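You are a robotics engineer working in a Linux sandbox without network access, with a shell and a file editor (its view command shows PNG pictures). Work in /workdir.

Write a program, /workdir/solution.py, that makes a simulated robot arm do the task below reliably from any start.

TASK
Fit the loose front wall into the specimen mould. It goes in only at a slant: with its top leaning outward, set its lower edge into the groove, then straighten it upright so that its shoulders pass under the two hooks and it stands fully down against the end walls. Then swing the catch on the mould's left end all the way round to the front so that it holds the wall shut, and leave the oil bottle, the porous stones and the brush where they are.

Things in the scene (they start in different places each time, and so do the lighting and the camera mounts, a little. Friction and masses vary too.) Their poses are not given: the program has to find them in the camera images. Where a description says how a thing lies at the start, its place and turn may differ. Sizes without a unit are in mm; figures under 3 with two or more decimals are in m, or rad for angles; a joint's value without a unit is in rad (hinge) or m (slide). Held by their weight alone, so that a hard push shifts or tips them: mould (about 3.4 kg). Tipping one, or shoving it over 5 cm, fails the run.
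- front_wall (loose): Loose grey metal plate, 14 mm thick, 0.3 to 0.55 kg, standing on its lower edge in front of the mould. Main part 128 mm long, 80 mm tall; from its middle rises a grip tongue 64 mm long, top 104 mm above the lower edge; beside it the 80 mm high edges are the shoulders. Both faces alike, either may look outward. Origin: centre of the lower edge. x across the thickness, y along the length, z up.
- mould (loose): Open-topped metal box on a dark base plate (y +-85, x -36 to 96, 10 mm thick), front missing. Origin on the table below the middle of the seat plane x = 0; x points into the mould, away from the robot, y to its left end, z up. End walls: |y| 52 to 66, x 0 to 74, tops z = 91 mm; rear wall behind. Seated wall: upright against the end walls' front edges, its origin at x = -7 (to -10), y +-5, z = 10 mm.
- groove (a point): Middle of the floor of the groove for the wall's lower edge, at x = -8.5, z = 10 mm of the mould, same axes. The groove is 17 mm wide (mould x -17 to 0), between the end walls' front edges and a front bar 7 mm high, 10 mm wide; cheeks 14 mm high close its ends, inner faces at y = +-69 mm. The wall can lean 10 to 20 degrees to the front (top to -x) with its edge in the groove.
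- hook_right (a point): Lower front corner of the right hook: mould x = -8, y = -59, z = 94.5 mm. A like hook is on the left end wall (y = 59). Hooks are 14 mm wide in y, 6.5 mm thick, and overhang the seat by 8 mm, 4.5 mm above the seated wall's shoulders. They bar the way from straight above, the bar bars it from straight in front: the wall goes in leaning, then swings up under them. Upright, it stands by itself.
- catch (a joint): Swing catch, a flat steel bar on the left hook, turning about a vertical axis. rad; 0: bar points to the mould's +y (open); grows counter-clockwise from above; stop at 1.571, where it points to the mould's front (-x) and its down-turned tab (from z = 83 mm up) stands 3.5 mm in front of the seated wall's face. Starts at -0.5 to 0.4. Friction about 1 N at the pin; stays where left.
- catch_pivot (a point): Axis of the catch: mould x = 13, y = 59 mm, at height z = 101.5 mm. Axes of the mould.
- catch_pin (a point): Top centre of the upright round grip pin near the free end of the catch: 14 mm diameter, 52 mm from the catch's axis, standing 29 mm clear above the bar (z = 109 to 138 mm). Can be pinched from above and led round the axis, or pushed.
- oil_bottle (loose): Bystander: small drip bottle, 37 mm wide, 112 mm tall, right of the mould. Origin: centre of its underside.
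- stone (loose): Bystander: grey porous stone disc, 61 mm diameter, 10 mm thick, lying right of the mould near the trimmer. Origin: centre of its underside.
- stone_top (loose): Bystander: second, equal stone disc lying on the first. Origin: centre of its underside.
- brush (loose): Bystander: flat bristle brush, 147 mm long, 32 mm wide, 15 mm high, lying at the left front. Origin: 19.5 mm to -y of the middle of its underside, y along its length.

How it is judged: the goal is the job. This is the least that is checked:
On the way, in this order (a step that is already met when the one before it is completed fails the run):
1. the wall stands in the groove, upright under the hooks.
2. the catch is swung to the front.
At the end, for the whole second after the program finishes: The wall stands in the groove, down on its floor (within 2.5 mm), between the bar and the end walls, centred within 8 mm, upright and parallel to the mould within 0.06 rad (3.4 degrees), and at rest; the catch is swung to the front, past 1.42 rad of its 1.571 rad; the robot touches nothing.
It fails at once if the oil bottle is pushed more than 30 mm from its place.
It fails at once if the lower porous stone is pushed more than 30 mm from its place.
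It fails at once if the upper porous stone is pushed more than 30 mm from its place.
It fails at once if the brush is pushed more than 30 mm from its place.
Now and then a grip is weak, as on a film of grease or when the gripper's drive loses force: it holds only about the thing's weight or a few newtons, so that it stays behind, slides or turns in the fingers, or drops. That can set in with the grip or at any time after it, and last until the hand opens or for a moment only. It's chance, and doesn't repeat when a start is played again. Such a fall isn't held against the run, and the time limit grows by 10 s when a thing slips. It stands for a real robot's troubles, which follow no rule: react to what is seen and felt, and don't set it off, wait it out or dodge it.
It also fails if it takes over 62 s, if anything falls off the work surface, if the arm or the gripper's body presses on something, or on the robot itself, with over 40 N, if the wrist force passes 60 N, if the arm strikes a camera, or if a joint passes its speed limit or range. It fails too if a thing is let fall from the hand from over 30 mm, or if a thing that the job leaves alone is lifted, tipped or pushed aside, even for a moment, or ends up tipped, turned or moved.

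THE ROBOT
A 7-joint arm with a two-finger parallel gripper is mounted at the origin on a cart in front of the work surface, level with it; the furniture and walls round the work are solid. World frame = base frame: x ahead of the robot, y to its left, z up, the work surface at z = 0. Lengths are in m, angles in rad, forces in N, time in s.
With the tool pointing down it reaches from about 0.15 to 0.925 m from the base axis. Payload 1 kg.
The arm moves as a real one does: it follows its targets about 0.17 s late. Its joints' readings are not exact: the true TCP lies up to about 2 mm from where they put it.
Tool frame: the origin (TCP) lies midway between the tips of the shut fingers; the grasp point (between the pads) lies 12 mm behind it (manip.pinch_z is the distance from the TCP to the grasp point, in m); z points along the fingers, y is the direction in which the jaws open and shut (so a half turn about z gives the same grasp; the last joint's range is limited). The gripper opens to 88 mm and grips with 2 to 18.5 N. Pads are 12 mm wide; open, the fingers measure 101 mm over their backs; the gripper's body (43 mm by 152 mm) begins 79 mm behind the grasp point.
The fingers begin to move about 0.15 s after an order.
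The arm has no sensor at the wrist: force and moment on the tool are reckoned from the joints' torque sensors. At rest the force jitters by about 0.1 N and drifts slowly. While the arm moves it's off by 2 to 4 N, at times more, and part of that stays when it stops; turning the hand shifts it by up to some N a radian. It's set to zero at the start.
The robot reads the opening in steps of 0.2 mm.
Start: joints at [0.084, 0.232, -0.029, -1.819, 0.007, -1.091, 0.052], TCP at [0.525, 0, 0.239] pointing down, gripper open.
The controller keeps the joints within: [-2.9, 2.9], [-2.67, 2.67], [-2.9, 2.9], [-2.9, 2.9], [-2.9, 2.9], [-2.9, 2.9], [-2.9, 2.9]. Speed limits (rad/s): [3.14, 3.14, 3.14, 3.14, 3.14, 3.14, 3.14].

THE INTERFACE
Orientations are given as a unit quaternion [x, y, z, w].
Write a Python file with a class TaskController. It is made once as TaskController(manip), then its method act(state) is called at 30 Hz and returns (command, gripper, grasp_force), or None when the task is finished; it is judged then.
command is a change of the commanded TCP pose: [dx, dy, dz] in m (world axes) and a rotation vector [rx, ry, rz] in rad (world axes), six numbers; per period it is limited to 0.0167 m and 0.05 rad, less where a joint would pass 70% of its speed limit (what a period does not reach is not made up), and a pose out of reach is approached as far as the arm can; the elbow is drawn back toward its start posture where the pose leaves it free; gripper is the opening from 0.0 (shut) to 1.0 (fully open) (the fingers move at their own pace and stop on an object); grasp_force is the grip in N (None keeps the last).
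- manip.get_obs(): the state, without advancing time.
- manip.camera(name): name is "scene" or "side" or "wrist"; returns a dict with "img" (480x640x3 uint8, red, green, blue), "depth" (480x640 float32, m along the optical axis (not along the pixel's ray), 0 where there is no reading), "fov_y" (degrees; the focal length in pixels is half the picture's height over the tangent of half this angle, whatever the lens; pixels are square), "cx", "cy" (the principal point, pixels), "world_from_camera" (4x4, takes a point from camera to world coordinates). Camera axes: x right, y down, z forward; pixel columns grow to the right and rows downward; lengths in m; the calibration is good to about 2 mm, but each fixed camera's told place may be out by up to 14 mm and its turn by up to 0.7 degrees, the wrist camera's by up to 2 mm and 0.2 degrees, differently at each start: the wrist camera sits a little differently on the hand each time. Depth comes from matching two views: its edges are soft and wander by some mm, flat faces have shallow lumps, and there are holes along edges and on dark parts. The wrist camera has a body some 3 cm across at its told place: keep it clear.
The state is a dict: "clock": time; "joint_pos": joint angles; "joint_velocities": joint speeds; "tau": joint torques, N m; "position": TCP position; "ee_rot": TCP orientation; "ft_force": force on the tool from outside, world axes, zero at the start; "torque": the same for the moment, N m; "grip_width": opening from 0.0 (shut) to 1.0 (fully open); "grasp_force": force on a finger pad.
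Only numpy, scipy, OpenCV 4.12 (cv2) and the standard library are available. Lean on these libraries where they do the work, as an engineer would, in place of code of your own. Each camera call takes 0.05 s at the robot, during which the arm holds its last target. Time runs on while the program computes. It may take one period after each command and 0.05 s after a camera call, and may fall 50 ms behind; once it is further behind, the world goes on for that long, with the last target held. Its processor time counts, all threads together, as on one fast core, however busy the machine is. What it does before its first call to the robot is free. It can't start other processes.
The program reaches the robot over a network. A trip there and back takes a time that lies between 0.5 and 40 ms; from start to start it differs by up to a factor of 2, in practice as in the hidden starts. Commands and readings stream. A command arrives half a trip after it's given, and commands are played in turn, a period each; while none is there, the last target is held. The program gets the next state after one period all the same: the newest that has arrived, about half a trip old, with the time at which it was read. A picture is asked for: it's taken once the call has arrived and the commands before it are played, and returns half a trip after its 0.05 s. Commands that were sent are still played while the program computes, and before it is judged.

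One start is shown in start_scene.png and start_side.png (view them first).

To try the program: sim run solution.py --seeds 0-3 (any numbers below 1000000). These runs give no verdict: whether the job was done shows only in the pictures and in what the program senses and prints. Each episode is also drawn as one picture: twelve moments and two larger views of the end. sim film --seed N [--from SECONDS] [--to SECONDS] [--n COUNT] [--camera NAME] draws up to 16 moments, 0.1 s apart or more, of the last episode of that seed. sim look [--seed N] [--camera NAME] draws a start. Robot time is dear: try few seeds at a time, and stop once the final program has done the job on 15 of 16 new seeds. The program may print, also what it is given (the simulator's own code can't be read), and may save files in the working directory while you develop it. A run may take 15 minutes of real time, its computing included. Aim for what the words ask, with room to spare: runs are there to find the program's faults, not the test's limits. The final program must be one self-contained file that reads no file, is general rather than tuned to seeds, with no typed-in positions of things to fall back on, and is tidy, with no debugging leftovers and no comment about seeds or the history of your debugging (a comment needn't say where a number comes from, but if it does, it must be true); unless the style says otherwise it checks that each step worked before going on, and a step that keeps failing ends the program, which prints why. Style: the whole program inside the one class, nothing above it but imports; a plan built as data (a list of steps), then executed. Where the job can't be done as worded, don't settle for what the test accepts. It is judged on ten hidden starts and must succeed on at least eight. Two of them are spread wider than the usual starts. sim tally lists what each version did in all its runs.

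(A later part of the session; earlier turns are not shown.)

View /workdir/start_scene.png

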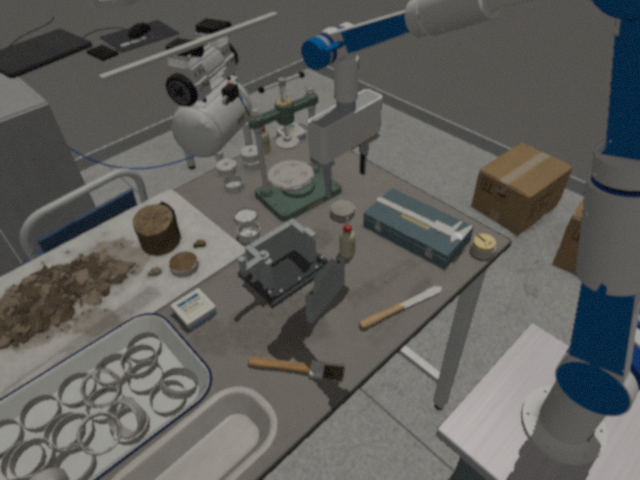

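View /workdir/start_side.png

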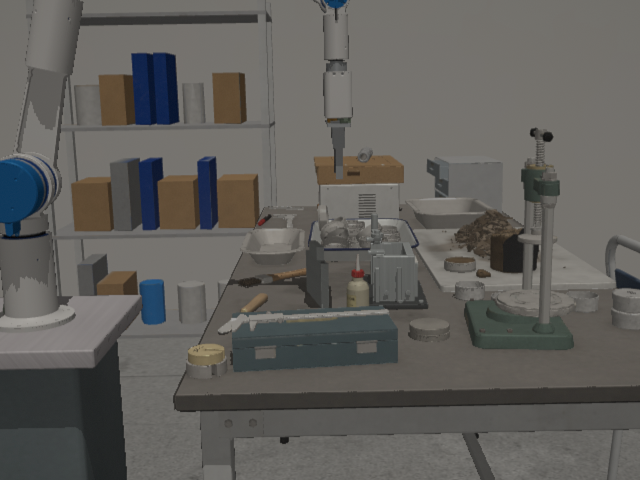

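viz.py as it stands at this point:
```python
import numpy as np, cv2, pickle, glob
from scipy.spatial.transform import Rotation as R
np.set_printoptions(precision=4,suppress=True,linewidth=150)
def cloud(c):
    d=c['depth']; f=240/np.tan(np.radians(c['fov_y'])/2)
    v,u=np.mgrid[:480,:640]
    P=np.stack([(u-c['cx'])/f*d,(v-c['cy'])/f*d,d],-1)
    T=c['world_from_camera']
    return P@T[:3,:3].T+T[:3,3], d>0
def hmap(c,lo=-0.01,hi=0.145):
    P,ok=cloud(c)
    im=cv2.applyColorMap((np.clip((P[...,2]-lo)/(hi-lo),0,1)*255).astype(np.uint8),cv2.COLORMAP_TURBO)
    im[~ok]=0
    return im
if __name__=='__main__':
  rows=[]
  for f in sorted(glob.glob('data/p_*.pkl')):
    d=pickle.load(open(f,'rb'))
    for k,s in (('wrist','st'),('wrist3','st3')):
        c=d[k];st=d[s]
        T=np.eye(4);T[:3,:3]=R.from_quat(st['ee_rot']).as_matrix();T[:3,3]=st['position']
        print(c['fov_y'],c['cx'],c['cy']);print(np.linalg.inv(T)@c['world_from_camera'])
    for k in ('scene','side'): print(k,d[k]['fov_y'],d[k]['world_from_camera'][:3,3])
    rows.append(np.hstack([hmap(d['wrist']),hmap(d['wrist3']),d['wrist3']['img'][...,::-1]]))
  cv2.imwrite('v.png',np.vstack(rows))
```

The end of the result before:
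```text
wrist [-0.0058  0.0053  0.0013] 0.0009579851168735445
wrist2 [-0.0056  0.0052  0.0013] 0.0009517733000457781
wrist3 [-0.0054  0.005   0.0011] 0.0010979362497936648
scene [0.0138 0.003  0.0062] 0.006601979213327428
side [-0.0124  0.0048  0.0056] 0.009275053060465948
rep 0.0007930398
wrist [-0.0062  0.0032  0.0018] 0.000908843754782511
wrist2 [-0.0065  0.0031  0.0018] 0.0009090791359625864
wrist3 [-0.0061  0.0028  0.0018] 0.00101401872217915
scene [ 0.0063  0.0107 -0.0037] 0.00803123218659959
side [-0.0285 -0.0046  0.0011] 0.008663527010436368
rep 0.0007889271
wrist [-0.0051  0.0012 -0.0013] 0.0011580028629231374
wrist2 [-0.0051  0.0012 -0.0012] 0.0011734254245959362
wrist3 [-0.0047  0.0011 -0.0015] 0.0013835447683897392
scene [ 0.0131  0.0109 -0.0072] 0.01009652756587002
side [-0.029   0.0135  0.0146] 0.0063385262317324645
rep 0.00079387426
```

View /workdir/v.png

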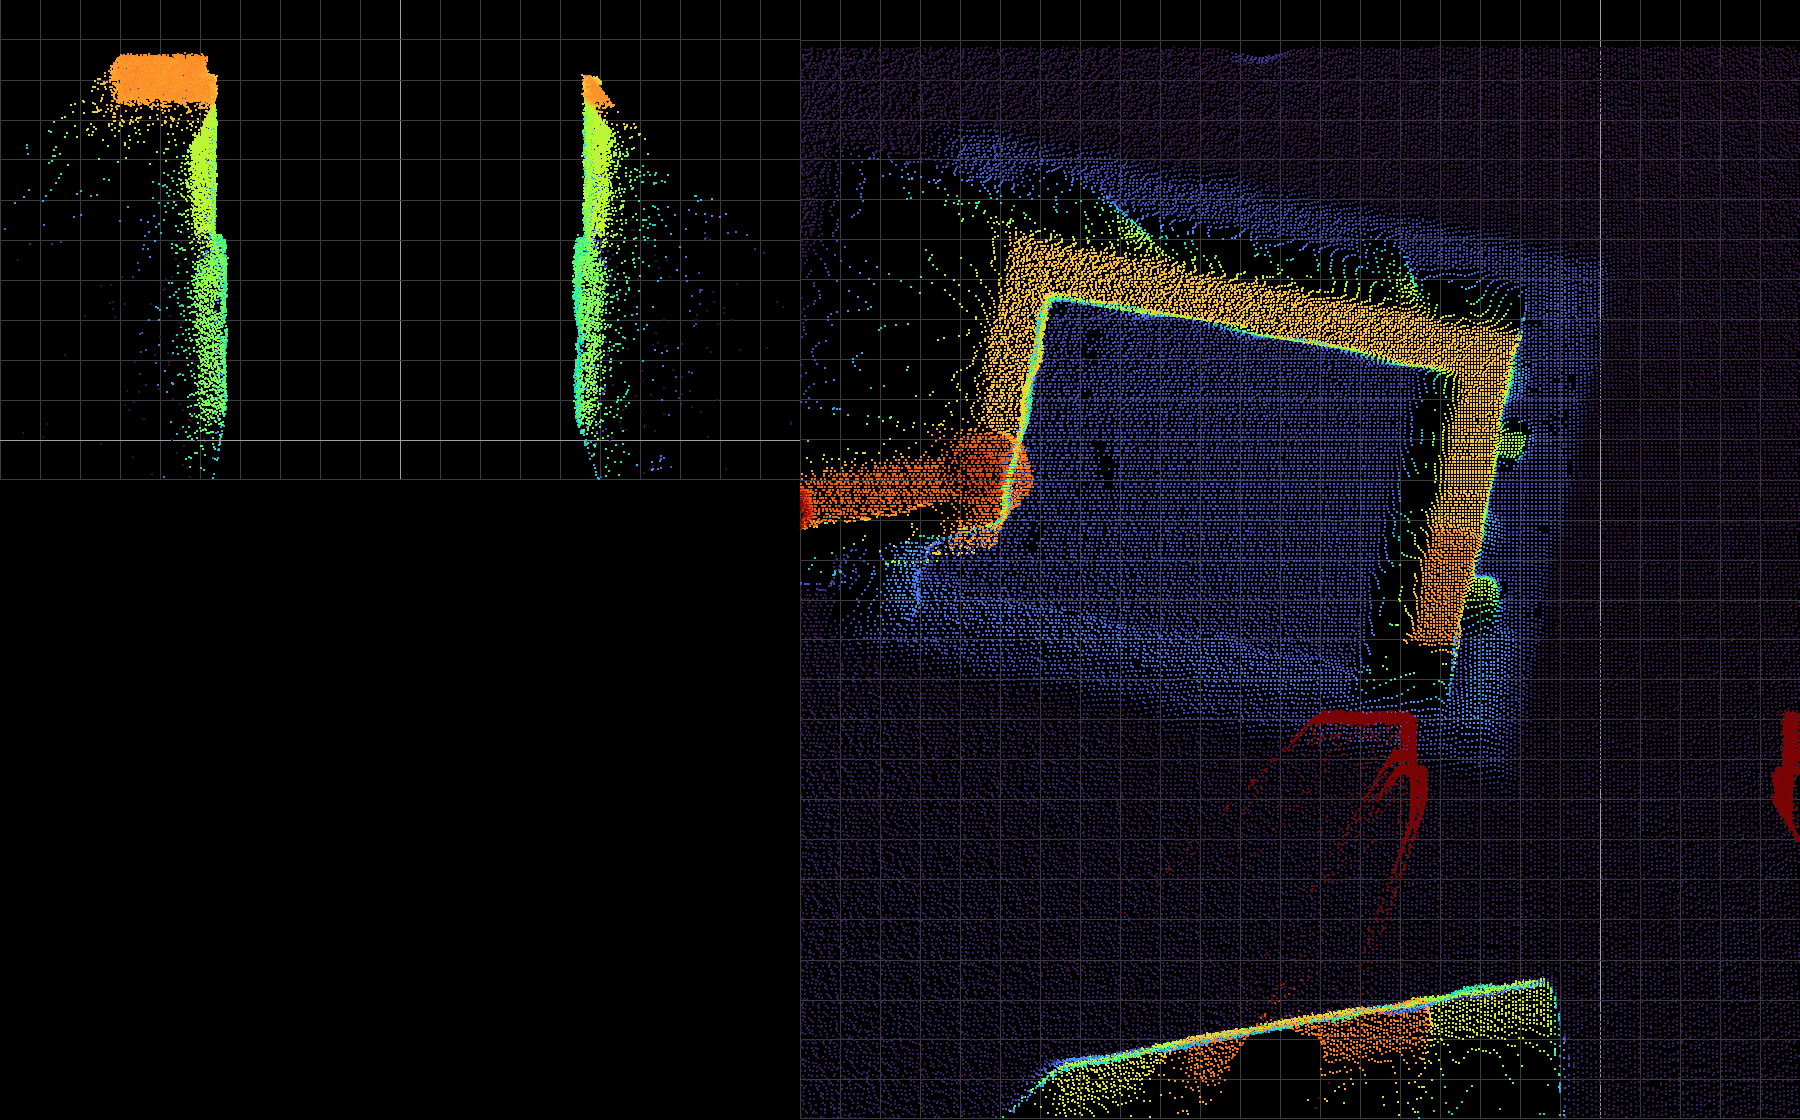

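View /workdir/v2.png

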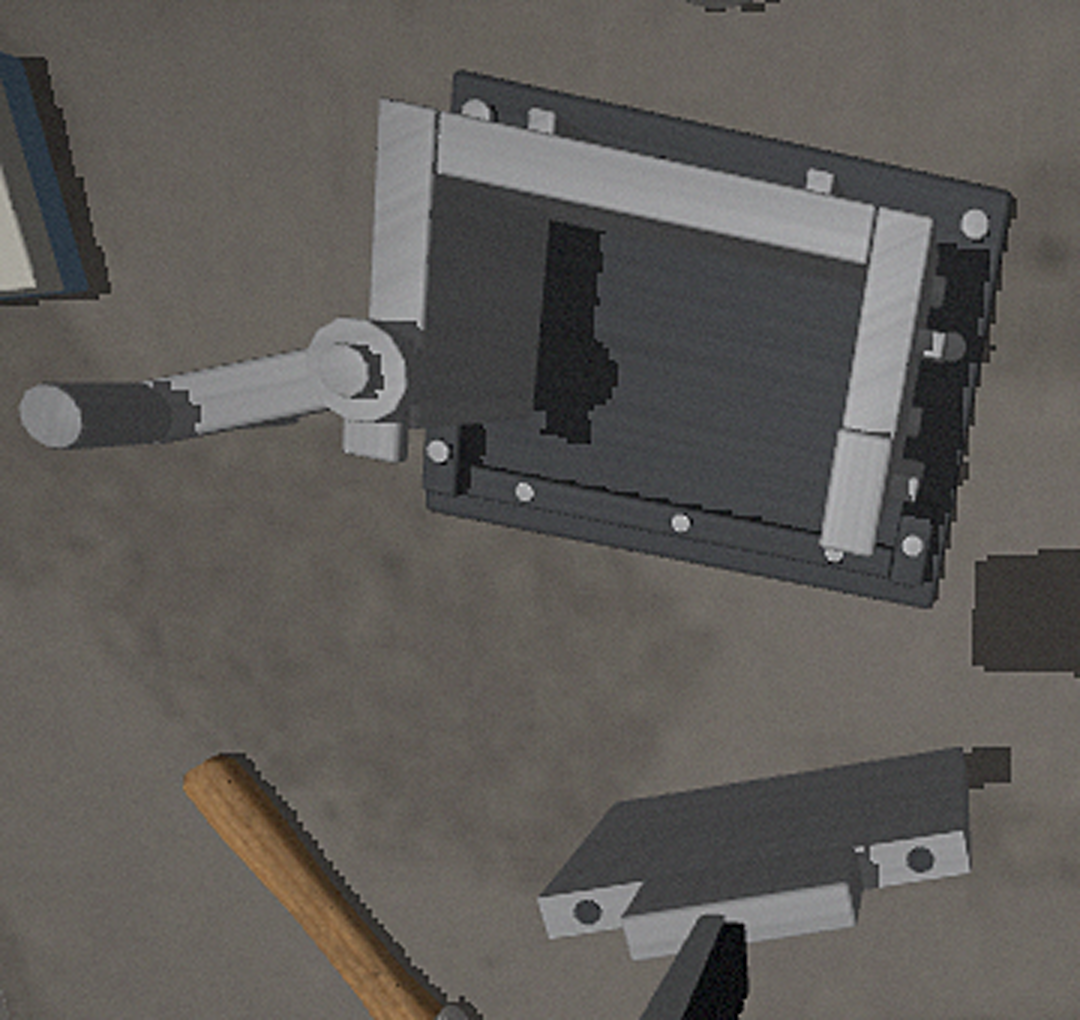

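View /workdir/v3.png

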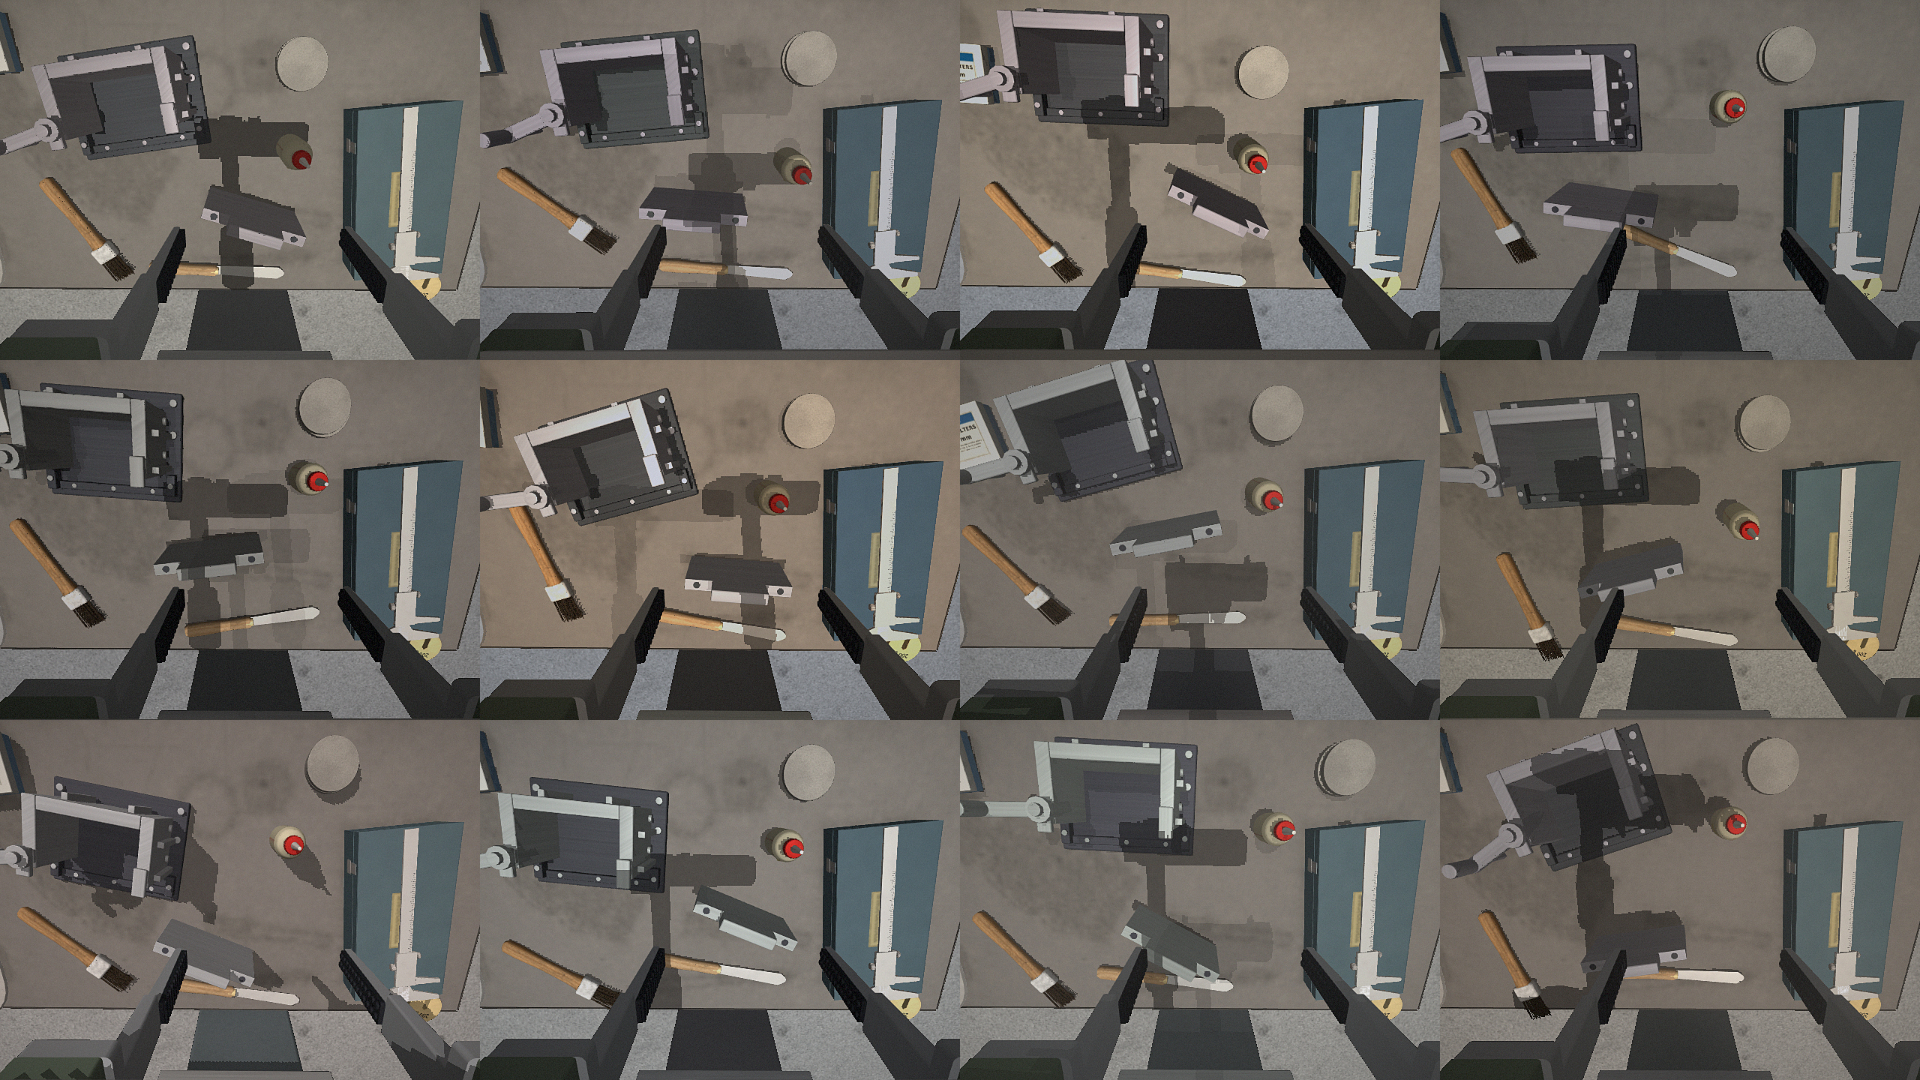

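```bash
cd /workdir; cat > core.py <<'E'
import cv2
import numpy as np
from scipy.spatial.transform import Rotation


class TaskController:
    # Boxes (x0, x1, y0, y1, z0, z1), each in its thing's own frame.
    WALL = np.array([[-7, 7, -64, 64, 0, 80], [-7, 7, -32, 32, 80, 104]]) / 1000
    MOULD = np.array([[0, 74, 52, 66, 10, 91], [0, 74, -66, -52, 10, 91],
                      [60, 74, -52, 52, 10, 91], [-36, 96, -85, 85, 0, 10]]) / 1000

    @staticmethod
    def pose(xyz=(0, 0, 0), rotvec=(0, 0, 0)):
        pose = np.eye(4)
        pose[:3, :3] = Rotation.from_rotvec(rotvec).as_matrix()
        pose[:3, 3] = xyz
        return pose

    @staticmethod
    def local(pose, points):
        return (points - pose[:3, 3]) @ pose[:3, :3]

    def cloud(self, shot, step=2):
        depth = shot["depth"]
        sound = cv2.erode((depth > 0).astype(np.uint8), np.ones((1, 1), np.uint8)).astype(np.float32)
        weight = cv2.blur(sound, (3, 3))
        depth = (cv2.blur(depth, (3, 3)) / np.maximum(weight, 0.1))[::step, ::step]
        focal = 240 / np.tan(np.radians(shot["fov_y"]) / 2)
        v, u = np.mgrid[:480:step, :640:step].astype(np.float32)
        grid = np.dstack([(u - shot["cx"]) / focal * depth, (v - shot["cy"]) / focal * depth, depth]).astype(np.float32)
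        normals = np.cross(cv2.Sobel(grid, -1, 0, 1), cv2.Sobel(grid, -1, 1, 0))
        normals /= np.linalg.norm(normals, axis=2, keepdims=True) + 1e-12
        facing = -np.sum(normals * grid, axis=2) / (np.linalg.norm(grid, axis=2) + 1e-9)
        keep = (cv2.erode(weight[::step, ::step], np.ones((3, 3))) > 0.6) & (facing > 0.2) & (depth < 0.7)
        camera = shot["world_from_camera"]
        return grid[keep] @ camera[:3, :3].T + camera[:3, 3], normals[keep] @ camera[:3, :3].T

    def match_outline(self, points, boxes, yaws):
        cell, half = 0.003, 36
        corner = points[:, :2].min(axis=0) - half * cell
        index = ((points[:, :2] - corner) / cell).astype(int)
        plan = np.zeros(index.max(axis=0) + half + 1, np.float32)
        plan[index[:, 0], index[:, 1]] = 1
        plan = cv2.morphologyEx(plan, cv2.MORPH_CLOSE, np.ones((2, 2)), anchor=(0,0)) if False else plan
        x, y = np.mgrid[-half:half + 1, -half:half + 1] * cell
        best = (-np.inf, None)
        for yaw in yaws:
            u, v = np.cos(yaw) * x + np.sin(yaw) * y, np.cos(yaw) * y - np.sin(yaw) * x
            gap = np.min([np.maximum.reduce([b[0] - u, u - b[1], b[2] - v, v - b[3]]) for b in boxes], axis=0)
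            template = ((gap < 0) - 0.5 * ((gap > 0.004) & (gap < 0.016))) / np.sum(gap < 0)
            scores = cv2.matchTemplate(plan, template.astype(np.float32), cv2.TM_CCORR)
            _, score, _, (col, row) = cv2.minMaxLoc(scores)
            if score > best[0]:
                place = corner + (np.array([row, col]) + half + 0.5) * cell
                best = (score, self.pose([*place, 0], [0, 0, yaw]))
        return best

    def fit(self, cloud, boxes, pose, free, reaches=(0.008, 0.005, 0.003, 0.002, 0.002), dbg=False):
        low, high = boxes[:, ::2], boxes[:, 1::2]
        points = self.local(pose, cloud[0])
        near = np.all((points > low.min(axis=0) - 2*reaches[0]) & (points < high.max(axis=0) + 2*reaches[0]), axis=1)
        world, world_normals = cloud[0][near], cloud[1][near]
        for reach in reaches:
            points, normals = self.local(pose, world), world_normals @ pose[:3, :3]
            axis = np.argmax(np.abs(normals), axis=1)
            along = np.eye(3)[axis]
            side = np.sum(normals * along, axis=1)
            error = np.full(len(points), np.inf)
            which = np.zeros(len(points), int)
            for i, (lo, hi) in enumerate(zip(low, high)):
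                over = np.all(((points > lo + 0.001) & (points < hi - 0.001)) | (along > 0), axis=1)
                gap = np.sum(points * along, axis=1) - np.where(side > 0, hi[axis], lo[axis])
                closer = over & (np.abs(gap) < np.abs(error))
                error[closer], which[closer] = gap[closer], i
            on = (np.abs(error) < reach) & (np.abs(side) > 0.85)
            jac = np.hstack([along[on], np.cross(points[on], along[on])])[:, free]
            damping = np.diag(np.array([3, 3, 3, 0.01, 0.01, 0.01])[free])
            step = np.zeros(6)
            step[free] = np.linalg.solve(jac.T @ jac + damping, jac.T @ error[on])
            pose = pose @ self.pose(step[:3], step[3:])
        support = np.zeros((len(boxes), 3), int)
        np.add.at(support, (which[on], axis[on]), 1)
        if dbg:
            for i in range(len(boxes)):
                for a in range(3):
                    for sg in (-1,1):
                        k=on&(which==i)&(axis==a)&(side*sg>0)
                        if k.sum()>15: print('     box',i,'+-'[sg<0]+'xyz'[a],k.sum(),'%.2f %.2f'%(error[k].mean()*1e3,error[k].std()*1e3))
        return pose, support
E
cat > t1.py <<'E'
from viz import *
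import time
from core import TaskController as C
cv2.setNumThreads(1)
c=C()
def pr(n,T): print(n,(T[:3,3]*1e3).round(1),R.from_matrix(T[:3,:3]).as_rotvec().round(4))
for f in sorted(glob.glob('data/p_*.pkl')):
    d=pickle.load(open(f,'rb'))
    for k in ('wrist','wrist2','wrist3'):
        t=time.time();cl=c.cloud(d[k]);t1=time.time()
        P=cl[0];top=P[(P[:,2]>.074)&(P[:,2]<.112)]
        s,M=c.match_outline(top,c.MOULD[:3],np.arange(-1,1.01,.08));t2=time.time()
        M,su=c.fit(cl,c.MOULD,M,[0,1,2,3,4,5],dbg=k!='wrist2');t3=time.time()
        pr('M %.2f'%s,M)
        L=c.local(M,top);top=top[~((L[:,0]>-.012)&(L[:,0]<.09)&(abs(L[:,1])<.08))]
        s,W=c.match_outline(top,c.WALL[:1],np.arange(-1.57,1.57,.08))
        W,su=c.fit(cl,c.WALL,W,[0,1,2,5],dbg=k!='wrist2');pr('W %.2f'%s,W)
        print('  t',t1-t,t2-t1,t3-t2)
        st=d['st3' if k=='wrist3' else 'st'];T=c.pose(st['position'],R.from_quat(st['ee_rot']).as_rotvec())
        Q=c.local(T,P);N=cl[1]@T[:3,:3];k=(Q[:,2]<-.008)&(Q[:,2]>-.045)&(abs(Q[:,0])<.005)&(abs(N[:,1])>.85)
        print('  fingers',[(np.median(Q[k&(Q[:,1]*s>0),1])*1e3,(k&(Q[:,1]*s>0)).sum()) for s in(-1,1)])
E
OPENBLAS_NUM_THREADS=1 python3 t1.py
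```

```text
     box 0 -y 677 -0.01 0.50
     box 0 +z 206 -0.09 0.30
     box 1 +z 170 0.00 0.28
     box 2 -x 63 0.09 1.13
     box 2 +z 422 0.02 0.30
     box 3 +x 52 0.16 0.81
     box 3 -y 67 0.11 0.95
     box 3 +z 2206 0.00 0.40
M 0.82 [577.6  99.3   1.7] [ 0.0045  0.0078 -0.203 ]
     box 0 +x 871 -0.09 0.55
     box 0 +z 94 -0.01 0.48
     box 1 +x 200 0.38 0.39
     box 1 +z 85 0.02 0.27
W 0.69 [457.5  74.2   2.1] [0.     0.     0.1724]
  t 0.012825727462768555 0.011327981948852539 0.013228893280029297
  fingers [(np.float64(-43.92993329357475), np.int64(26)), (np.float64(44.43630527496382), np.int64(104))]
M 0.81 [577.4  99.1   1.7] [ 0.0047  0.008  -0.1978]
W 0.67 [457.4  74.5   2.2] [0.     0.     0.1714]
  t 0.00970768928527832 0.009123563766479492 0.011208534240722656
  fingers [(np.float64(-43.97813984127636), np.int64(35)), (np.float64(44.4146224741612), np.int64(151))]
     box 0 -y 98 -0.04 0.75
     box 0 +z 126 0.09 0.28
     box 1 +y 28 0.23 1.33
     box 1 +z 103 -0.06 0.30
     box 2 -x 60 0.19 1.10
     box 2 +z 272 0.02 0.31
     box 3 +z 1540 -0.01 0.39
M 0.79 [576.2  99.4   1.3] [ 0.0031  0.0065 -0.2032]
     box 0 +x 591 -0.01 0.71
     box 0 +z 77 0.10 0.34
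     box 1 +x 124 0.12 0.43
     box 1 +z 79 -0.10 0.33
W 0.76 [456.   76.1   1.8] [0.     0.     0.1651]
  t 0.007781505584716797 0.009131431579589844 0.008786678314208984
  fingers [(np.float64(-43.90790562197647), np.int64(47)), (np.float64(44.41470426085342), np.int64(135))]
     box 0 -y 928 -0.18 0.64
     box 0 +z 164 -0.14 0.27
     box 1 -y 458 0.26 0.62
     box 1 +z 195 -0.13 0.32
     box 2 -x 173 0.03 0.69
     box 2 +z 409 0.08 0.27
     box 3 -x 24 -0.07 0.98
     box 3 -y 127 0.41 0.76
     box 3 +z 1684 0.01 0.37
M 0.85 [536.2 171.3   2.4] [0.0044 0.0087 0.3709]
     box 0 +x 892 -0.00 0.62
     box 0 +z 95 0.01 0.28
     box 1 +x 188 0.02 0.47
     box 1 +z 134 -0.01 0.28
W 0.74 [473.   33.    2.1] [0.     0.     0.0895]
  t 0.009351015090942383 0.0059108734130859375 0.012541532516479492
  fingers [(np.float64(-45.90985845188215), np.int64(40)), (np.float64(42.0547990115039), np.int64(177))]
M 0.86 [536.2 171.5   2.4] [0.0039 0.0073 0.3665]
W 0.80 [473.1  33.1   2.1] [0.    0.    0.091]
  t 0.008088111877441406 0.006081342697143555 0.01212000846862793
  fingers [(np.float64(-46.057816366917216), np.int64(25)), (np.float64(42.15640980243196), np.int64(182))]
     box 0 -y 428 -0.05 0.60
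     box 0 +z 89 -0.13 0.31
     box 1 -y 57 -0.09 0.99
     box 1 +z 113 -0.25 0.32
     box 2 -x 67 0.06 1.09
     box 2 +z 222 0.01 0.33
     box 3 -y 62 0.39 0.88
     box 3 +z 1418 0.03 0.44
M 0.79 [535.  171.6   2.3] [0.002  0.0091 0.3613]
     box 0 +x 602 -0.04 0.69
     box 0 +z 62 0.07 0.34
     box 1 +x 131 0.20 0.54
     box 1 +z 87 -0.05 0.29
W 0.71 [471.7  35.8   2.2] [0.     0.     0.0976]
  t 0.007356882095336914 0.005876302719116211 0.009566307067871094
  fingers [(np.float64(-46.002077337445584), np.int64(52)), (np.float64(42.10068324804245), np.int64(177))]
     box 0 -y 864 0.06 0.54
     box 0 +z 204 0.33 0.28
     box 1 -y 106 -0.09 0.81
     box 1 +z 186 0.22 0.28
     box 2 -x 48 0.00 1.22
     box 2 +z 468 0.16 0.27
     box 3 +x 61 0.24 0.85
     box 3 -y 73 -0.49 0.78
     box 3 +z 2073 -0.09 0.37
M 0.85 [578.6 137.5  -1.4] [-0.0007  0.0036 -0.1583]
     box 0 +x 935 -0.02 0.59
     box 0 +z 103 -0.02 0.35
     box 1 +x 215 0.08 0.74
     box 1 +z 142 0.01 0.26
W 0.83 [465.3  58.1  -0.4] [ 0.      0.     -0.4742]
  t 0.0077610015869140625 0.009057998657226562 0.012772321701049805
  fingers [(np.float64(-44.68709577256632), np.int64(49)), (np.float64(44.31429491803209), np.int64(93))]
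M 0.87 [578.9 137.5  -1.4] [ 0.0003  0.0037 -0.155 ]
W 0.83 [464.4  56.4  -0.5] [ 0.     0.    -0.475]
  t 0.00800013542175293 0.009195804595947266 0.012051582336425781
  fingers [(np.float64(-44.397479497786534), np.int64(27)), (np.float64(44.377208006290196), np.int64(105))]
     box 0 -y 339 -0.06 0.65
     box 0 +z 108 0.40 0.34
     box 1 +z 85 0.33 0.33
     box 2 -x 41 0.01 1.14
     box 2 +z 277 0.14 0.35
     box 3 -y 21 0.57 0.78
     box 3 +z 1626 -0.07 0.42
M 0.79 [576.5 137.2  -1.8] [-0.0014  0.0031 -0.1657]
     box 0 +x 498 0.01 0.66
     box 0 +z 53 0.13 0.35
     box 1 +x 107 -0.03 0.46
     box 1 +z 95 -0.07 0.31
W 0.75 [463.9  56.5  -1. ] [ 0.      0.     -0.4696]
  t 0.007581233978271484 0.008821487426757812 0.009306907653808594
  fingers [(np.float64(-44.659531254201816), np.int64(40)), (np.float64(44.309658976219254), np.int64(76))]
```

```bash
cd /workdir; cat > solution.py <<'E'
import itertools

import cv2
import numpy as np
from scipy.spatial.transform import Rotation


class TaskController:
    """Fits the front wall into the mould and swings the catch shut.

    Poses are 4x4 matrices, lengths are in m. Steps are generators that yield one
    command per period and raise Fault when their own check fails.
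    """

    class Fault(Exception):
        """A step did not reach its result."""

    RATE = 30.0
    STROKE = 0.088
    TRIES = 4

    # Boxes (x0, x1, y0, y1, z0, z1), each in its thing's own frame.
    WALL = np.array([[-7, 7, -64, 64, 0, 80], [-7, 7, -32, 32, 80, 104]]) / 1000
    MOULD = np.array([[0, 74, 52, 66, 10, 91], [0, 74, -66, -52, 10, 91],
                      [60, 74, -52, 52, 10, 91], [-36, 96, -85, 85, 0, 10]]) / 1000
    THICKNESS = 0.014
    FLOOR = 0.010
    PIVOT = np.array([0.013, 0.059, 0.0])
    PIN_ARM = 0.052
    CATCH_STOP = 1.571

    # The fingers reach far down the wall and it is carried low, so that a wall
    # that slides comes to stand while it is still between the pads.
    GRIP_HEIGHT = 0.050
    CARRY_HEIGHT = 0.023
    HOVER_HEIGHT = 0.160
    LEAN = np.radians(13)
    STAGING_GAP = 0.032
    WALL_FORCE = 18.5
    PIN_FORCE = 5.0

    def __init__(self, manip):
        cv2.setNumThreads(1)
        self.manip = manip
        self.plan = [
            # name, action, recovery (which names the step to go on with)
            ("survey", self.survey, self.survey_again),
            ("grasp", self.grasp_wall, self.survey_again),
            ("carry", self.carry_wall, self.regrasp),
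            ("set in", self.set_wall_in, self.regrasp),
            ("straighten", self.straighten_wall, self.regrasp),
            ("release", self.release_wall, self.survey_again),
            ("swing catch", self.swing_catch, self.survey_again),
            ("inspect", self.inspect, self.survey_again),
        ]
        self.state = None
        self.target = self.home = self.mount = None
        self.opening, self.force = self.STROKE, self.WALL_FORCE
        self.offset = np.zeros(3)
        self.mould = self.wall = self.held = self.catch = None
        self.obstacles = self.grip_view = None
        self.commands = self.execute()

    def act(self, state):
        self.state = state
        return next(self.commands, None)

    def execute(self):
        self.target = self.tool()
        self.home = self.tool()
        self.calibrate()
        names = [name for name, _, _ in self.plan]
        failures = dict.fromkeys(names, 0)
        index = 0
        while index < len(self.plan):
            name, action, recovery = self.plan[index]
            try:
                yield from action()
                index += 1
            except self.Fault as fault:
                failures[name] += 1
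                print(f"{self.state['clock']:.1f} s: '{name}' failed: {fault}")
                if failures[name] >= self.TRIES:
                    print(f"Giving up: '{name}' failed {self.TRIES} times.")
                    return
                index = names.index((yield from recovery()))
        print(f"{self.state['clock']:.1f} s: the wall is seated and the catch is shut.")

    # ---------------------------------------------------------------- steps

    def survey(self):
        """Finds mould, wall and obstacles from high above."""
        yield from self.move(self.pose([0.04, 0.04, 0.07]) @ self.home, speed=0.3)
        yield from self.settle(0.002)
        cloud, _ = self.look()
        points = cloud[0]
        rims = points[(points[:, 2] > 0.074) & (points[:, 2] < 0.120)]
        score, mould = self.match_outline(rims, self.MOULD[:3], np.arange(-1.2, 1.2, 0.08))
        self.require(score > 0.5, "the mould is not to be seen")
        self.mould, _ = self.fit(cloud, self.MOULD, mould, "xyzc")
        rims = rims[self.distance(self.local(self.mould, rims) * [1, 1, 0], [[-0.003, 0.085, -0.07, 0.07, -1, 1]]) > 0]
        score, wall = self.match_outline(rims, self.WALL[:1], np.arange(-1.57, 1.57, 0.08))
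        self.require(score > 0.4, "no standing wall is to be seen")
        self.wall, _ = self.fit(cloud, self.WALL, wall, "xyzc")
        others = self.distance(self.local(self.wall, points), self.WALL[:1] + [0, 0, 0, 0, 0, 0.03]) > 0.008
        self.obstacles = points[others & (points[:, 2] > self.CARRY_HEIGHT - 0.003) & (points[:, 2] < 0.16)]

    def grasp_wall(self):
        """Takes the wall across its thickness, down over the tongue."""
        self.opening = self.THICKNESS + 0.016
        yield from self.move(self.wall @ self.grip(self.HOVER_HEIGHT - 0.02), speed=0.3)
        yield from self.settle()
        cloud, _ = self.look()
        self.locate_mould(cloud)
        self.wall, support = self.fit(cloud, self.WALL, self.wall, "xyzc")
        self.require(support[1, 2] > 40, "the wall's tongue is not under the hand")
        yield from self.move(self.wall @ self.grip(0.115), speed=0.15)
        blocked = yield from self.move(self.wall @ self.grip(self.GRIP_HEIGHT), speed=0.12, limit=10)
        self.require(not blocked, "the fingers ran into something")
        yield from self.close_on_wall()

    def carry_wall(self):
        """Lifts the wall, takes it in front of the groove and leans it."""
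        self.wall = self.tool() @ self.held
        rise = self.mould[2, 3] + self.CARRY_HEIGHT - self.wall[2, 3]
        lifted = self.pose([0, 0, rise]) @ self.wall
        staging = self.groove_pose(self.STAGING_GAP, self.CARRY_HEIGHT - self.FLOOR, 0)
        leaning = self.groove_pose(self.STAGING_GAP, self.CARRY_HEIGHT - self.FLOOR, self.LEAN)
        for goal, speed in [(lifted, 0.05), *((via, 0.08) for via in self.route(lifted, staging)), (leaning, 0.05)]:
            blocked = yield from self.move_wall(goal, speed, limit=12)
            self.require(not blocked, "the wall ran into something")

    def set_wall_in(self):
        """Brings the leaning wall's lower edge up to the end walls and down into the groove."""
        lift = self.CARRY_HEIGHT - self.FLOOR
        yield from self.settle()
        cloud, tool = self.look()
        self.locate_mould(cloud)
        self.locate_held(cloud, tool)
        for gap, height, speed in [(0.001, lift, 0.04), (0.001, 0.0, 0.02)]:
            blocked = yield from self.move_wall(self.groove_pose(gap, height, self.LEAN), speed, limit=10)
            yield from self.wait(0.4)
        cloud, tool = self.look()
        self.locate_held(cloud, tool)
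        self.require(self.in_groove(tool @ self.held), "the lower edge is not down in the groove")

    def straighten_wall(self):
        """Swings the wall up about its lower edge until it lies against the end walls."""
        blocked = yield from self.move_wall(self.groove_pose(0.0, 0.0, 0.0), 0.03, limit=10)
        yield from self.wait(0.6)
        cloud, tool = self.look()
        self.locate_held(cloud, tool)
        self.require_seated(tool @ self.held)

    def release_wall(self):
        """Lets go and checks that the wall stands seated by itself."""
        yield from self.set_fingers(self.THICKNESS + 0.014)
        yield from self.move(self.groove_pose(0, 0, 0) @ self.grip(self.HOVER_HEIGHT - self.FLOOR), speed=0.15)
        yield from self.move(self.mould @ self.pose([-0.07, 0.02, 0]) @ self.grip(self.HOVER_HEIGHT), speed=0.2)
        yield from self.settle()
        self.view_mould()

    def swing_catch(self):
        """Pinches the pin and leads it round the pivot to the stop."""
        start, end = self.catch, self.CATCH_STOP + 0.02
        self.opening = 0.034
        yield from self.move(self.pin_pose(start, self.HOVER_HEIGHT), speed=0.25)
        blocked = yield from self.move(self.pin_pose(start, 0.119), speed=0.1, limit=10)
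        self.require(not blocked, "the fingers ran into something")
        yield from self.settle()
        self.force = self.PIN_FORCE
        width = yield from self.set_fingers(0)
        self.require(abs(width - 0.014) < 0.003, "the pin is not between the fingers")
        yield from self.follow(lambda s: self.pin_pose(start + s * (end - start), 0.119), 0.6 + abs(end - start), limit=10)
        yield from self.wait(0.4)
        yield from self.set_fingers(0.028)
        yield from self.move(self.pose([0, 0, self.HOVER_HEIGHT - 0.119]) @ self.goal(), speed=0.15)

    def inspect(self):
        """Checks the finished job from clear above."""
        self.opening = self.STROKE
        yield from self.move(self.mould @ self.pose([-0.09, 0.02, 0]) @ self.grip(self.HOVER_HEIGHT + 0.01), speed=0.2)
        yield from self.settle()
        self.view_mould()
        self.require(self.catch > self.CATCH_STOP - 0.06, f"the catch stands at {self.catch:.2f} rad")

    # ----------------------------------------------------------- recoveries

    def survey_again(self):
        yield from self.wait(0.1)
        raise StopIteration

    def regrasp(self):
        yield from self.wait(0.1)
        raise StopIteration

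    # ------------------------------------------------------------- handling

    def close_on_wall(self):
        yield from self.settle()
        self.force = self.WALL_FORCE
        width = yield from self.set_fingers(0)
        self.require(abs(width - self.THICKNESS) < 0.002, f"the fingers closed to {width * 1000:.1f} mm")
        cloud, tool = self.look()
        self.held = np.linalg.inv(self.grip(self.GRIP_HEIGHT))
        self.locate_held(cloud, tool)

    def move_wall(self, goal, speed, limit):
        start, from_wall = self.goal() @ self.held, np.linalg.inv(self.held)
        return (yield from self.follow(lambda s: self.blend(start, goal, s) @ from_wall,
                                       self.duration(start, goal, speed, 8 * speed), limit))

    def route(self, start, goal):
        return [goal]

    def grip(self, height):
        """The hand in the wall's frame: pointing down, jaws across it, camera to the right."""
        return self.pose([0, 0, height], [0, 0, -np.pi / 2]) @ self.pose(rotvec=[np.pi, 0, 0])

    def groove_pose(self, gap, lift, lean):
        """The wall with its lower edge `gap` from the end walls and `lift` above the groove's floor."""
        toe = self.pose([-gap - self.THICKNESS * np.cos(lean), 0, self.FLOOR + lift], [0, -lean, 0])
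        return self.mould @ toe @ self.pose([self.THICKNESS / 2, 0, 0])

    def pin_pose(self, angle, height):
        """The hand over the catch's pin, jaws along the pin's path."""
        place = self.PIVOT + self.PIN_ARM * np.array([-np.sin(angle), np.cos(angle), 0])
        return self.mould @ self.pose(place, [0, 0, max(angle, 0.0)]) @ self.grip(height)

    def require(self, condition, reason):
        if not condition:
            raise self.Fault(reason)

    def wall_error(self, wall):
        error = np.linalg.inv(self.groove_pose(0, 0, 0)) @ wall
        return error[:3, 3], Rotation.from_matrix(error[:3, :3]).as_rotvec()

    def in_groove(self, wall):
        shift, _ = self.wall_error(wall)
        return abs(shift[0] + 0.001) < 0.005 and abs(shift[1]) < 0.007 and shift[2] < 0.0045

    def require_seated(self, wall):
        shift, turn = self.wall_error(wall)
        self.require(np.all(np.abs(shift) < [0.003, 0.006, 0.002]) and np.all(np.abs(turn) < 0.035),
                     f"the wall is off its seat by {np.round(shift * 1000, 1)} mm, {np.round(turn, 3)} rad")

    # --------------------------------------------------------------- motion

    def tool(self):
        return self.pose(self.state["position"], Rotation.from_quat(self.state["ee_rot"]).as_rotvec())

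    def goal(self):
        return self.pose(-self.offset) @ self.target

    def send(self, goal):
        goal = self.pose(self.offset) @ goal
        shift = goal[:3, 3] - self.target[:3, 3]
        turn = Rotation.from_matrix(goal[:3, :3] @ self.target[:3, :3].T).as_rotvec()
        self.target = goal
        return np.concatenate([shift, turn]), self.opening / self.STROKE, self.force

    def follow(self, path, duration, limit=np.inf):
        """Runs along path(0..1) with a smooth start and stop; True if a force over `limit` stopped it."""
        before = np.array(self.state["ft_force"])
        count = int(np.ceil(duration * self.RATE))
        for i in range(1, count + 1):
            if np.linalg.norm(self.state["ft_force"] - before) > limit:
                yield self.send(self.tool())
                return True
            yield self.send(path(0.5 - 0.5 * np.cos(np.pi * i / count)))
        return False

    def move(self, goal, speed, limit=np.inf):
        start = self.goal()
        return (yield from self.follow(lambda s: self.blend(start, goal, s),
                                       self.duration(start, goal, speed, 1.2), limit))

    def wait(self, seconds):
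        for _ in range(round(seconds * self.RATE)):
            yield self.send(self.goal())

    def settle(self, tolerance=0.0004):
        """Waits until the hand moves less than `tolerance` in a tenth of a second."""
        yield from self.wait(0.1)
        for _ in range(10):
            before = np.array(self.state["position"])
            yield from self.wait(0.1)
            if np.linalg.norm(self.state["position"] - before) < tolerance:
                return

    def set_fingers(self, opening):
        """Orders an opening and returns the one at which the fingers come to rest."""
        self.opening = opening
        yield from self.wait(0.3)
        for _ in range(15):
            before = self.state["grip_width"]
            yield from self.wait(0.1)
            if abs(self.state["grip_width"] - before) * self.STROKE < 0.0003:
                break
        return self.state["grip_width"] * self.STROKE

    # ----------------------------------------------------------- perception

    def calibrate(self):
        """Finds the camera on the hand; the open pads show how far off it is told along the jaws."""
        shot = self.manip.camera("wrist")
        self.mount = np.linalg.inv(self.tool()) @ shot["world_from_camera"]
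        points, normals = self.cloud(shot["depth"], shot, self.mount, step=1)
        pads = (np.abs(points[:, 0]) < 0.005) & (np.abs(points[:, 2] + 0.027) < 0.019) & (np.abs(normals[:, 1]) > 0.85)
        faces = [points[pads & (np.abs(points[:, 1] - side * self.STROKE / 2) < 0.005), 1] for side in (-1, 1)]
        errors = [np.median(face) - side * self.STROKE / 2 for face, side in zip(faces, (-1, 1)) if len(face) > 20]
        self.correction = self.pose([0, -np.mean(errors) if errors else 0, 0])

    def look(self):
        """The wrist camera's points and normals in the world, and the hand's pose at that moment."""
        shot = self.manip.camera("wrist")
        tool = shot["world_from_camera"] @ np.linalg.inv(self.mount)
        return self.cloud(shot["depth"], shot, tool @ self.correction @ self.mount), tool

    def locate_mould(self, cloud):
        mould, support = self.fit(cloud, self.MOULD, self.mould, "xyzc")
        self.require(support[:3, 2].sum() > 150, "the mould is not where it was")
        self.mould = mould

    def locate_held(self, cloud, tool):
        wall, support = self.fit(cloud, self.WALL, tool @ self.held, "yza")
        self.require(support[:, 2].min() > 100, "the wall has moved in the fingers")
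        self.held = np.linalg.inv(tool) @ wall

    def view_mould(self):
        """Measures the mould, the wall in it and the catch."""
        cloud, _ = self.look()
        self.locate_mould(cloud)
        self.wall, support = self.fit(cloud, self.WALL, self.groove_pose(0, 0, 0), "xyzabc")
        self.require(support[0, 0] > 100 and support[1, 2] > 30, "the wall is not in its seat")
        self.require_seated(self.wall)
        points = self.local(self.mould, cloud[0]) - self.PIVOT
        top = points[(np.abs(points[:, 2] - 0.138) < 0.003) & (cloud[1][:, 2] > 0.8)
                     & (np.abs(np.hypot(points[:, 0], points[:, 1]) - self.PIN_ARM) < 0.011)]
        self.require(len(top) > 10, "the catch's pin is not to be seen")
        x, y, _ = top.mean(axis=0)
        self.catch = np.arctan2(-x, y)

    @staticmethod
    def cloud(depth, shot, camera, step=2):
        """Points and normals of a depth picture, less the smear along edges."""
        weight = cv2.blur((depth > 0).astype(np.float32), (3, 3))
        depth = (cv2.blur(depth, (3, 3)) / np.maximum(weight, 0.1))[::step, ::step]
        focal = 240 / np.tan(np.radians(shot["fov_y"]) / 2)
        v, u = np.mgrid[:480:step, :640:step]
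        grid = np.dstack([(u - shot["cx"]) / focal * depth, (v - shot["cy"]) / focal * depth, depth]).astype(np.float32)
        normals = np.cross(cv2.Sobel(grid, -1, 0, 1), cv2.Sobel(grid, -1, 1, 0))
        normals /= np.linalg.norm(normals, axis=2, keepdims=True) + 1e-12
        facing = -np.sum(normals * grid, axis=2) / (np.linalg.norm(grid, axis=2) + 1e-9)
        keep = (cv2.erode(weight[::step, ::step], np.ones((3, 3))) > 0.6) & (facing > 0.2) & (depth < 0.7)
        return grid[keep] @ camera[:3, :3].T + camera[:3, 3], normals[keep] @ camera[:3, :3].T

    def match_outline(self, points, boxes, yaws):
        """Score and upright pose at which the boxes' plan view best covers the points."""
        if len(points) == 0:
            return 0.0, None
        cell, half = 0.003, 36
        corner = points[:, :2].min(axis=0) - half * cell
        index = ((points[:, :2] - corner) / cell).astype(int)
        plan = np.zeros(index.max(axis=0) + half + 1, np.float32)
        plan[index[:, 0], index[:, 1]] = 1
        x, y = np.mgrid[-half:half + 1, -half:half + 1] * cell
        cells = np.dstack([x, y, np.full_like(x, 0.05)])
        best = (-np.inf, None)
        for yaw in yaws:
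            gap = self.distance(self.local(self.pose(rotvec=[0, 0, yaw]), cells), boxes)
            template = ((gap < 0) - 0.5 * ((gap > 0.004) & (gap < 0.016))) / np.sum(gap < 0)
            _, score, _, (col, row) = cv2.minMaxLoc(cv2.matchTemplate(plan, template.astype(np.float32), cv2.TM_CCORR))
            if score > best[0]:
                place = corner + (np.array([row, col]) + half + 0.5) * cell
                best = (score, self.pose([*place, 0], [0, 0, yaw]))
        return best

    def fit(self, cloud, boxes, pose, free, reaches=(0.008, 0.005, 0.003, 0.002, 0.002)):
        """Point-to-face ICP over the freedoms named in `free` (x, y, z and turns a, b, c about them).

        Returns the pose and the number of points lying on each box's x, y and z faces.
        """
        free = ["xyzabc".index(letter) for letter in free]
        damping = np.diag(np.array([3, 3, 3, 0.01, 0.01, 0.01])[free])
        near = self.distance(self.local(pose, cloud[0]), boxes) < 2 * reaches[0]
        world, world_normals = cloud[0][near], cloud[1][near]
        for reach in reaches:
            points, normals = self.local(pose, world), world_normals @ pose[:3, :3]
            axis = np.argmax(np.abs(normals), axis=1)
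            along = np.eye(3)[axis]
            side = np.sum(normals * along, axis=1)
            error, box = np.full(len(points), np.inf), np.zeros(len(points), int)
            for i, (low, high) in enumerate(zip(boxes[:, ::2], boxes[:, 1::2])):
                over = np.all(((points > low + 0.001) & (points < high - 0.001)) | (along > 0), axis=1)
                gap = np.sum(points * along, axis=1) - np.where(side > 0, high[axis], low[axis])
                closer = over & (np.abs(gap) < np.abs(error))
                error[closer], box[closer] = gap[closer], i
            on = (np.abs(error) < reach) & (np.abs(side) > 0.85)
            jacobian = np.hstack([along[on], np.cross(points[on], along[on])])[:, free]
            step = np.zeros(6)
            step[free] = np.linalg.solve(jacobian.T @ jacobian + damping, jacobian.T @ error[on])
            pose = pose @ self.pose(step[:3], step[3:])
        support = np.zeros((len(boxes), 3), int)
        np.add.at(support, (box[on], axis[on]), 1)
        return pose, support

    # ------------------------------------------------------------- geometry

    @staticmethod
    def pose(xyz=(0, 0, 0), rotvec=(0, 0, 0)):
        pose = np.eye(4)
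        pose[:3, :3] = Rotation.from_rotvec(rotvec).as_matrix()
        pose[:3, 3] = xyz
        return pose

    @staticmethod
    def local(pose, points):
        return (points - pose[:3, 3]) @ pose[:3, :3]

    @staticmethod
    def distance(points, boxes):
        """Largest overshoot along an axis to the nearest box; negative inside."""
        x, y, z = np.moveaxis(points, -1, 0)
        return np.min([np.maximum.reduce([x0 - x, x - x1, y0 - y, y - y1, z0 - z, z - z1])
                       for x0, x1, y0, y1, z0, z1 in boxes], axis=0)

    @staticmethod
    def difference(start, goal):
        return goal[:3, 3] - start[:3, 3], Rotation.from_matrix(start[:3, :3].T @ goal[:3, :3]).as_rotvec()

    def blend(self, start, goal, share):
        shift, turn = self.difference(start, goal)
        return self.pose(share * shift) @ start @ self.pose(rotvec=share * turn)

    def duration(self, start, goal, speed, turn_speed):
        """Time that a smooth move takes with these peak speeds."""
        shift, turn = self.difference(start, goal)
        return max(0.3, np.pi / 2 * max(np.linalg.norm(shift) / speed, np.linalg.norm(turn) / turn_speed))
E
cat > devtail.py <<'E'

import pickle, time, os
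Base = TaskController
np.set_printoptions(precision=3, suppress=True, linewidth=200)
class Spy:
    def __init__(s, m, o): s.m=m; s.o=o
    def camera(s, n):
        c=s.m.camera(n)
        if getattr(s.o,'keep',True) and not getattr(s.o,'quiet',False): s.o.shots.append((s.o.state['clock'],s.o.cur,c))
        return c
    def __getattr__(s,k): return getattr(s.m,k)
class TaskController(Base):
    def __init__(s, manip):
        s.shots=[]; s.log=[]; s.cur='init'; s.t0=0; s.fits=[]; s.done=False
        Base.__init__(s, Spy(manip,s))
        def wrap(n,a):
            def g(*k):
                s.cur=n; s.t0=s.state['clock']; print('%.2f %s'%(s.state['clock'],n))
                return (yield from a(*k))
            return g
        s.plan=[(n,wrap(n,a),wrap('R:'+r.__name__,r)) for n,a,r in s.plan]
    def fit(s, cloud, boxes, pose, free, *a, **k):
        p,su=Base.fit(s,cloud,boxes,pose,free,*a,**k)
        if VERBOSE:
          if boxes is s.WALL and s.mould is not None:
            e=s.wall_error(p); d=s.difference(pose,p)
            print('    wall',free,'rel seat',(e[0]*1e3).round(1),e[1],'moved',((d[0]@pose[:3,:3])*1e3).round(1),d[1],su.ravel())
          else: print('    mould',(p[:3,3]*1e3).round(1),Rotation.from_matrix(p[:3,:3]).as_rotvec(),su.ravel())
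        return p,su
    def inject(s, r): return r
    def act(s, st):
        try: r=Base.act(s,st)
        except Exception as e:
            import traceback; print(traceback.format_exc()); r=None
        if r is not None: r=s.inject(r)
        s.log.append(dict(st=st,cur=s.cur,target=s.target.copy(),held=s.held,mould=s.mould,cmd=r))
        if r is None:
            f='/workdir/data/r_%d.pkl'%int(time.time()*1000)
            print('catch',s.catch,'corr',s.correction[1,3],'maxq',np.abs([l['st']['joint_pos'] for l in s.log]).max(0),f)
            pickle.dump(dict(log=s.log,shots=s.shots,mount=s.mount,corr=s.correction),open(f,'wb'))
        return r
VERBOSE=True
E
cat solution.py devtail.py > dev.py; sim run dev.py --seeds 0
```

```text
seed 0: ran (18.47 s)
  peaks (forces smoothed over 0.04 s; joint_speed as a share of its limit): {'wrist_N': 5.86, 'joint_speed': 0.39}
  printed:
    0.00 survey
        mould [576.7 100.2   1.4] [ 0.     0.    -0.199] [   0  129   96    3    7   83   12    0  167   23   11 1471]
        wall xyzc rel seat [-105.   -49.8   -9.3] [0.    0.    0.369] moved [-1.9  6.1  2.1] [ 0.    0.   -0.02] [656   1  50 138   3  71]
    0.87 grasp
        mould [581.1 100.2   1.2] [ 0.     0.    -0.199] [  78 1557  171  114  327  457 2396    0  440  190  171 3088]
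        wall xyzc rel seat [-104.2  -47.2   -9.9] [0.    0.    0.358] moved [ 6.   1.4 -0.8] [ 0.     0.    -0.012] [ 11   0 233   2  47 424]
        wall yza rel seat [-103.6  -47.1   -9.9] [0.001 0.    0.358] moved [ 0.   0.1 -0. ] [0.002 0.    0.   ] [  14   11  735   38  255 1581]
    5.32 carry
    8.72 set in
        mould [581.9  99.6   1.2] [ 0.     0.    -0.199] [ 186 2188  300  282   58  587 4035    0  942   45  217 4420]
        wall yza rel seat [-32.6   0.7  14.5] [-0.001 -0.223  0.001] moved [-0.  -0.1 -0.1] [ 0. -0. -0.] [  11    5  751   50  256 1609]
        wall yza rel seat [-0.2 -0.1  2. ] [-0.003 -0.227 -0.   ] moved [ 0.  -0.1 -0. ] [-0.001 -0.    -0.   ] [  18    8  777   41  255 1589]
    12.10 straighten
        wall yza rel seat [-0.4 -0.   0.2] [-0.001  0.002  0.   ] moved [-0.  0.  0.] [ 0. -0. -0.] [  12    5  428   45  260 1594]
    14.28 release
        mould [581.6 100.    1.3] [ 0.     0.    -0.201] [   0  651  204    0   16  350 1912    0  650  188  139 1343]
        wall xyzabc rel seat [-0.3 -0.8  0. ] [-0.     0.007  0.   ] moved [-0.3 -0.8  0. ] [-0.     0.007  0.   ] [159   0 214 135  13 451]
    17.0 s: 'release' failed: the catch's pin is not to be seen
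    16.97 R:survey_again
    Traceback (most recent call last):
      File "/workdir/dev.py", line 78, in execute
        yield from action()
      File "/workdir/dev.py", line 458, in g
        return (yield from a(*k))
                ^^^^^^^^^^^^^^^^
      File "/workdir/dev.py", line 161, in release_wall
        self.view_mould()
        ~~~~~~~~~~~~~~~^^
      File "/workdir/dev.py", line 340, in view_mould
        self.require(len(top) > 10, "the catch's pin is not to be seen")
        ~~~~~~~~~~~~^^^^^^^^^^^^^^^^^^^^^^^^^^^^^^^^^^^^^^^^^^^^^^^^^^^^
      File "/workdir/dev.py", line 232, in require
        raise self.Fault(reason)
    program.TaskController.Fault: the catch's pin is not to be seen
    
    During handling of the above exception, another exception occurred:
    
    Traceback (most recent call last):
      File "/workdir/dev.py", line 191, in survey_again
        raise StopIteration
    StopIteration
    
    The above exception was the direct cause of the following exception:
    
    Traceback (most recent call last):
      File "/workdir/dev.py", line 471, in act
        try: r=Base.act(s,st)
               ~~~~~~~~^^^^^^
      File "/workdir/dev.py", line 66, in act
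        return next(self.commands, None)
      File "/workdir/dev.py", line 86, in execute
        index = names.index((yield from recovery()))
                             ^^^^^^^^^^^^^^^^^^^^^
      File "/workdir/dev.py", line 458, in g
        return (yield from a(*k))
                ^^^^^^^^^^^^^^^^
    RuntimeError: generator raised StopIteration
    
    catch None corr -0.0002602622257344561 maxq [0.485 0.536 0.199 2.108 0.088 1.262 2.14 ] /workdir/data/r_1799217357599.pkl
seed 0 drawn, picture: /workdir/pics/film_4_0.png
1 run
```

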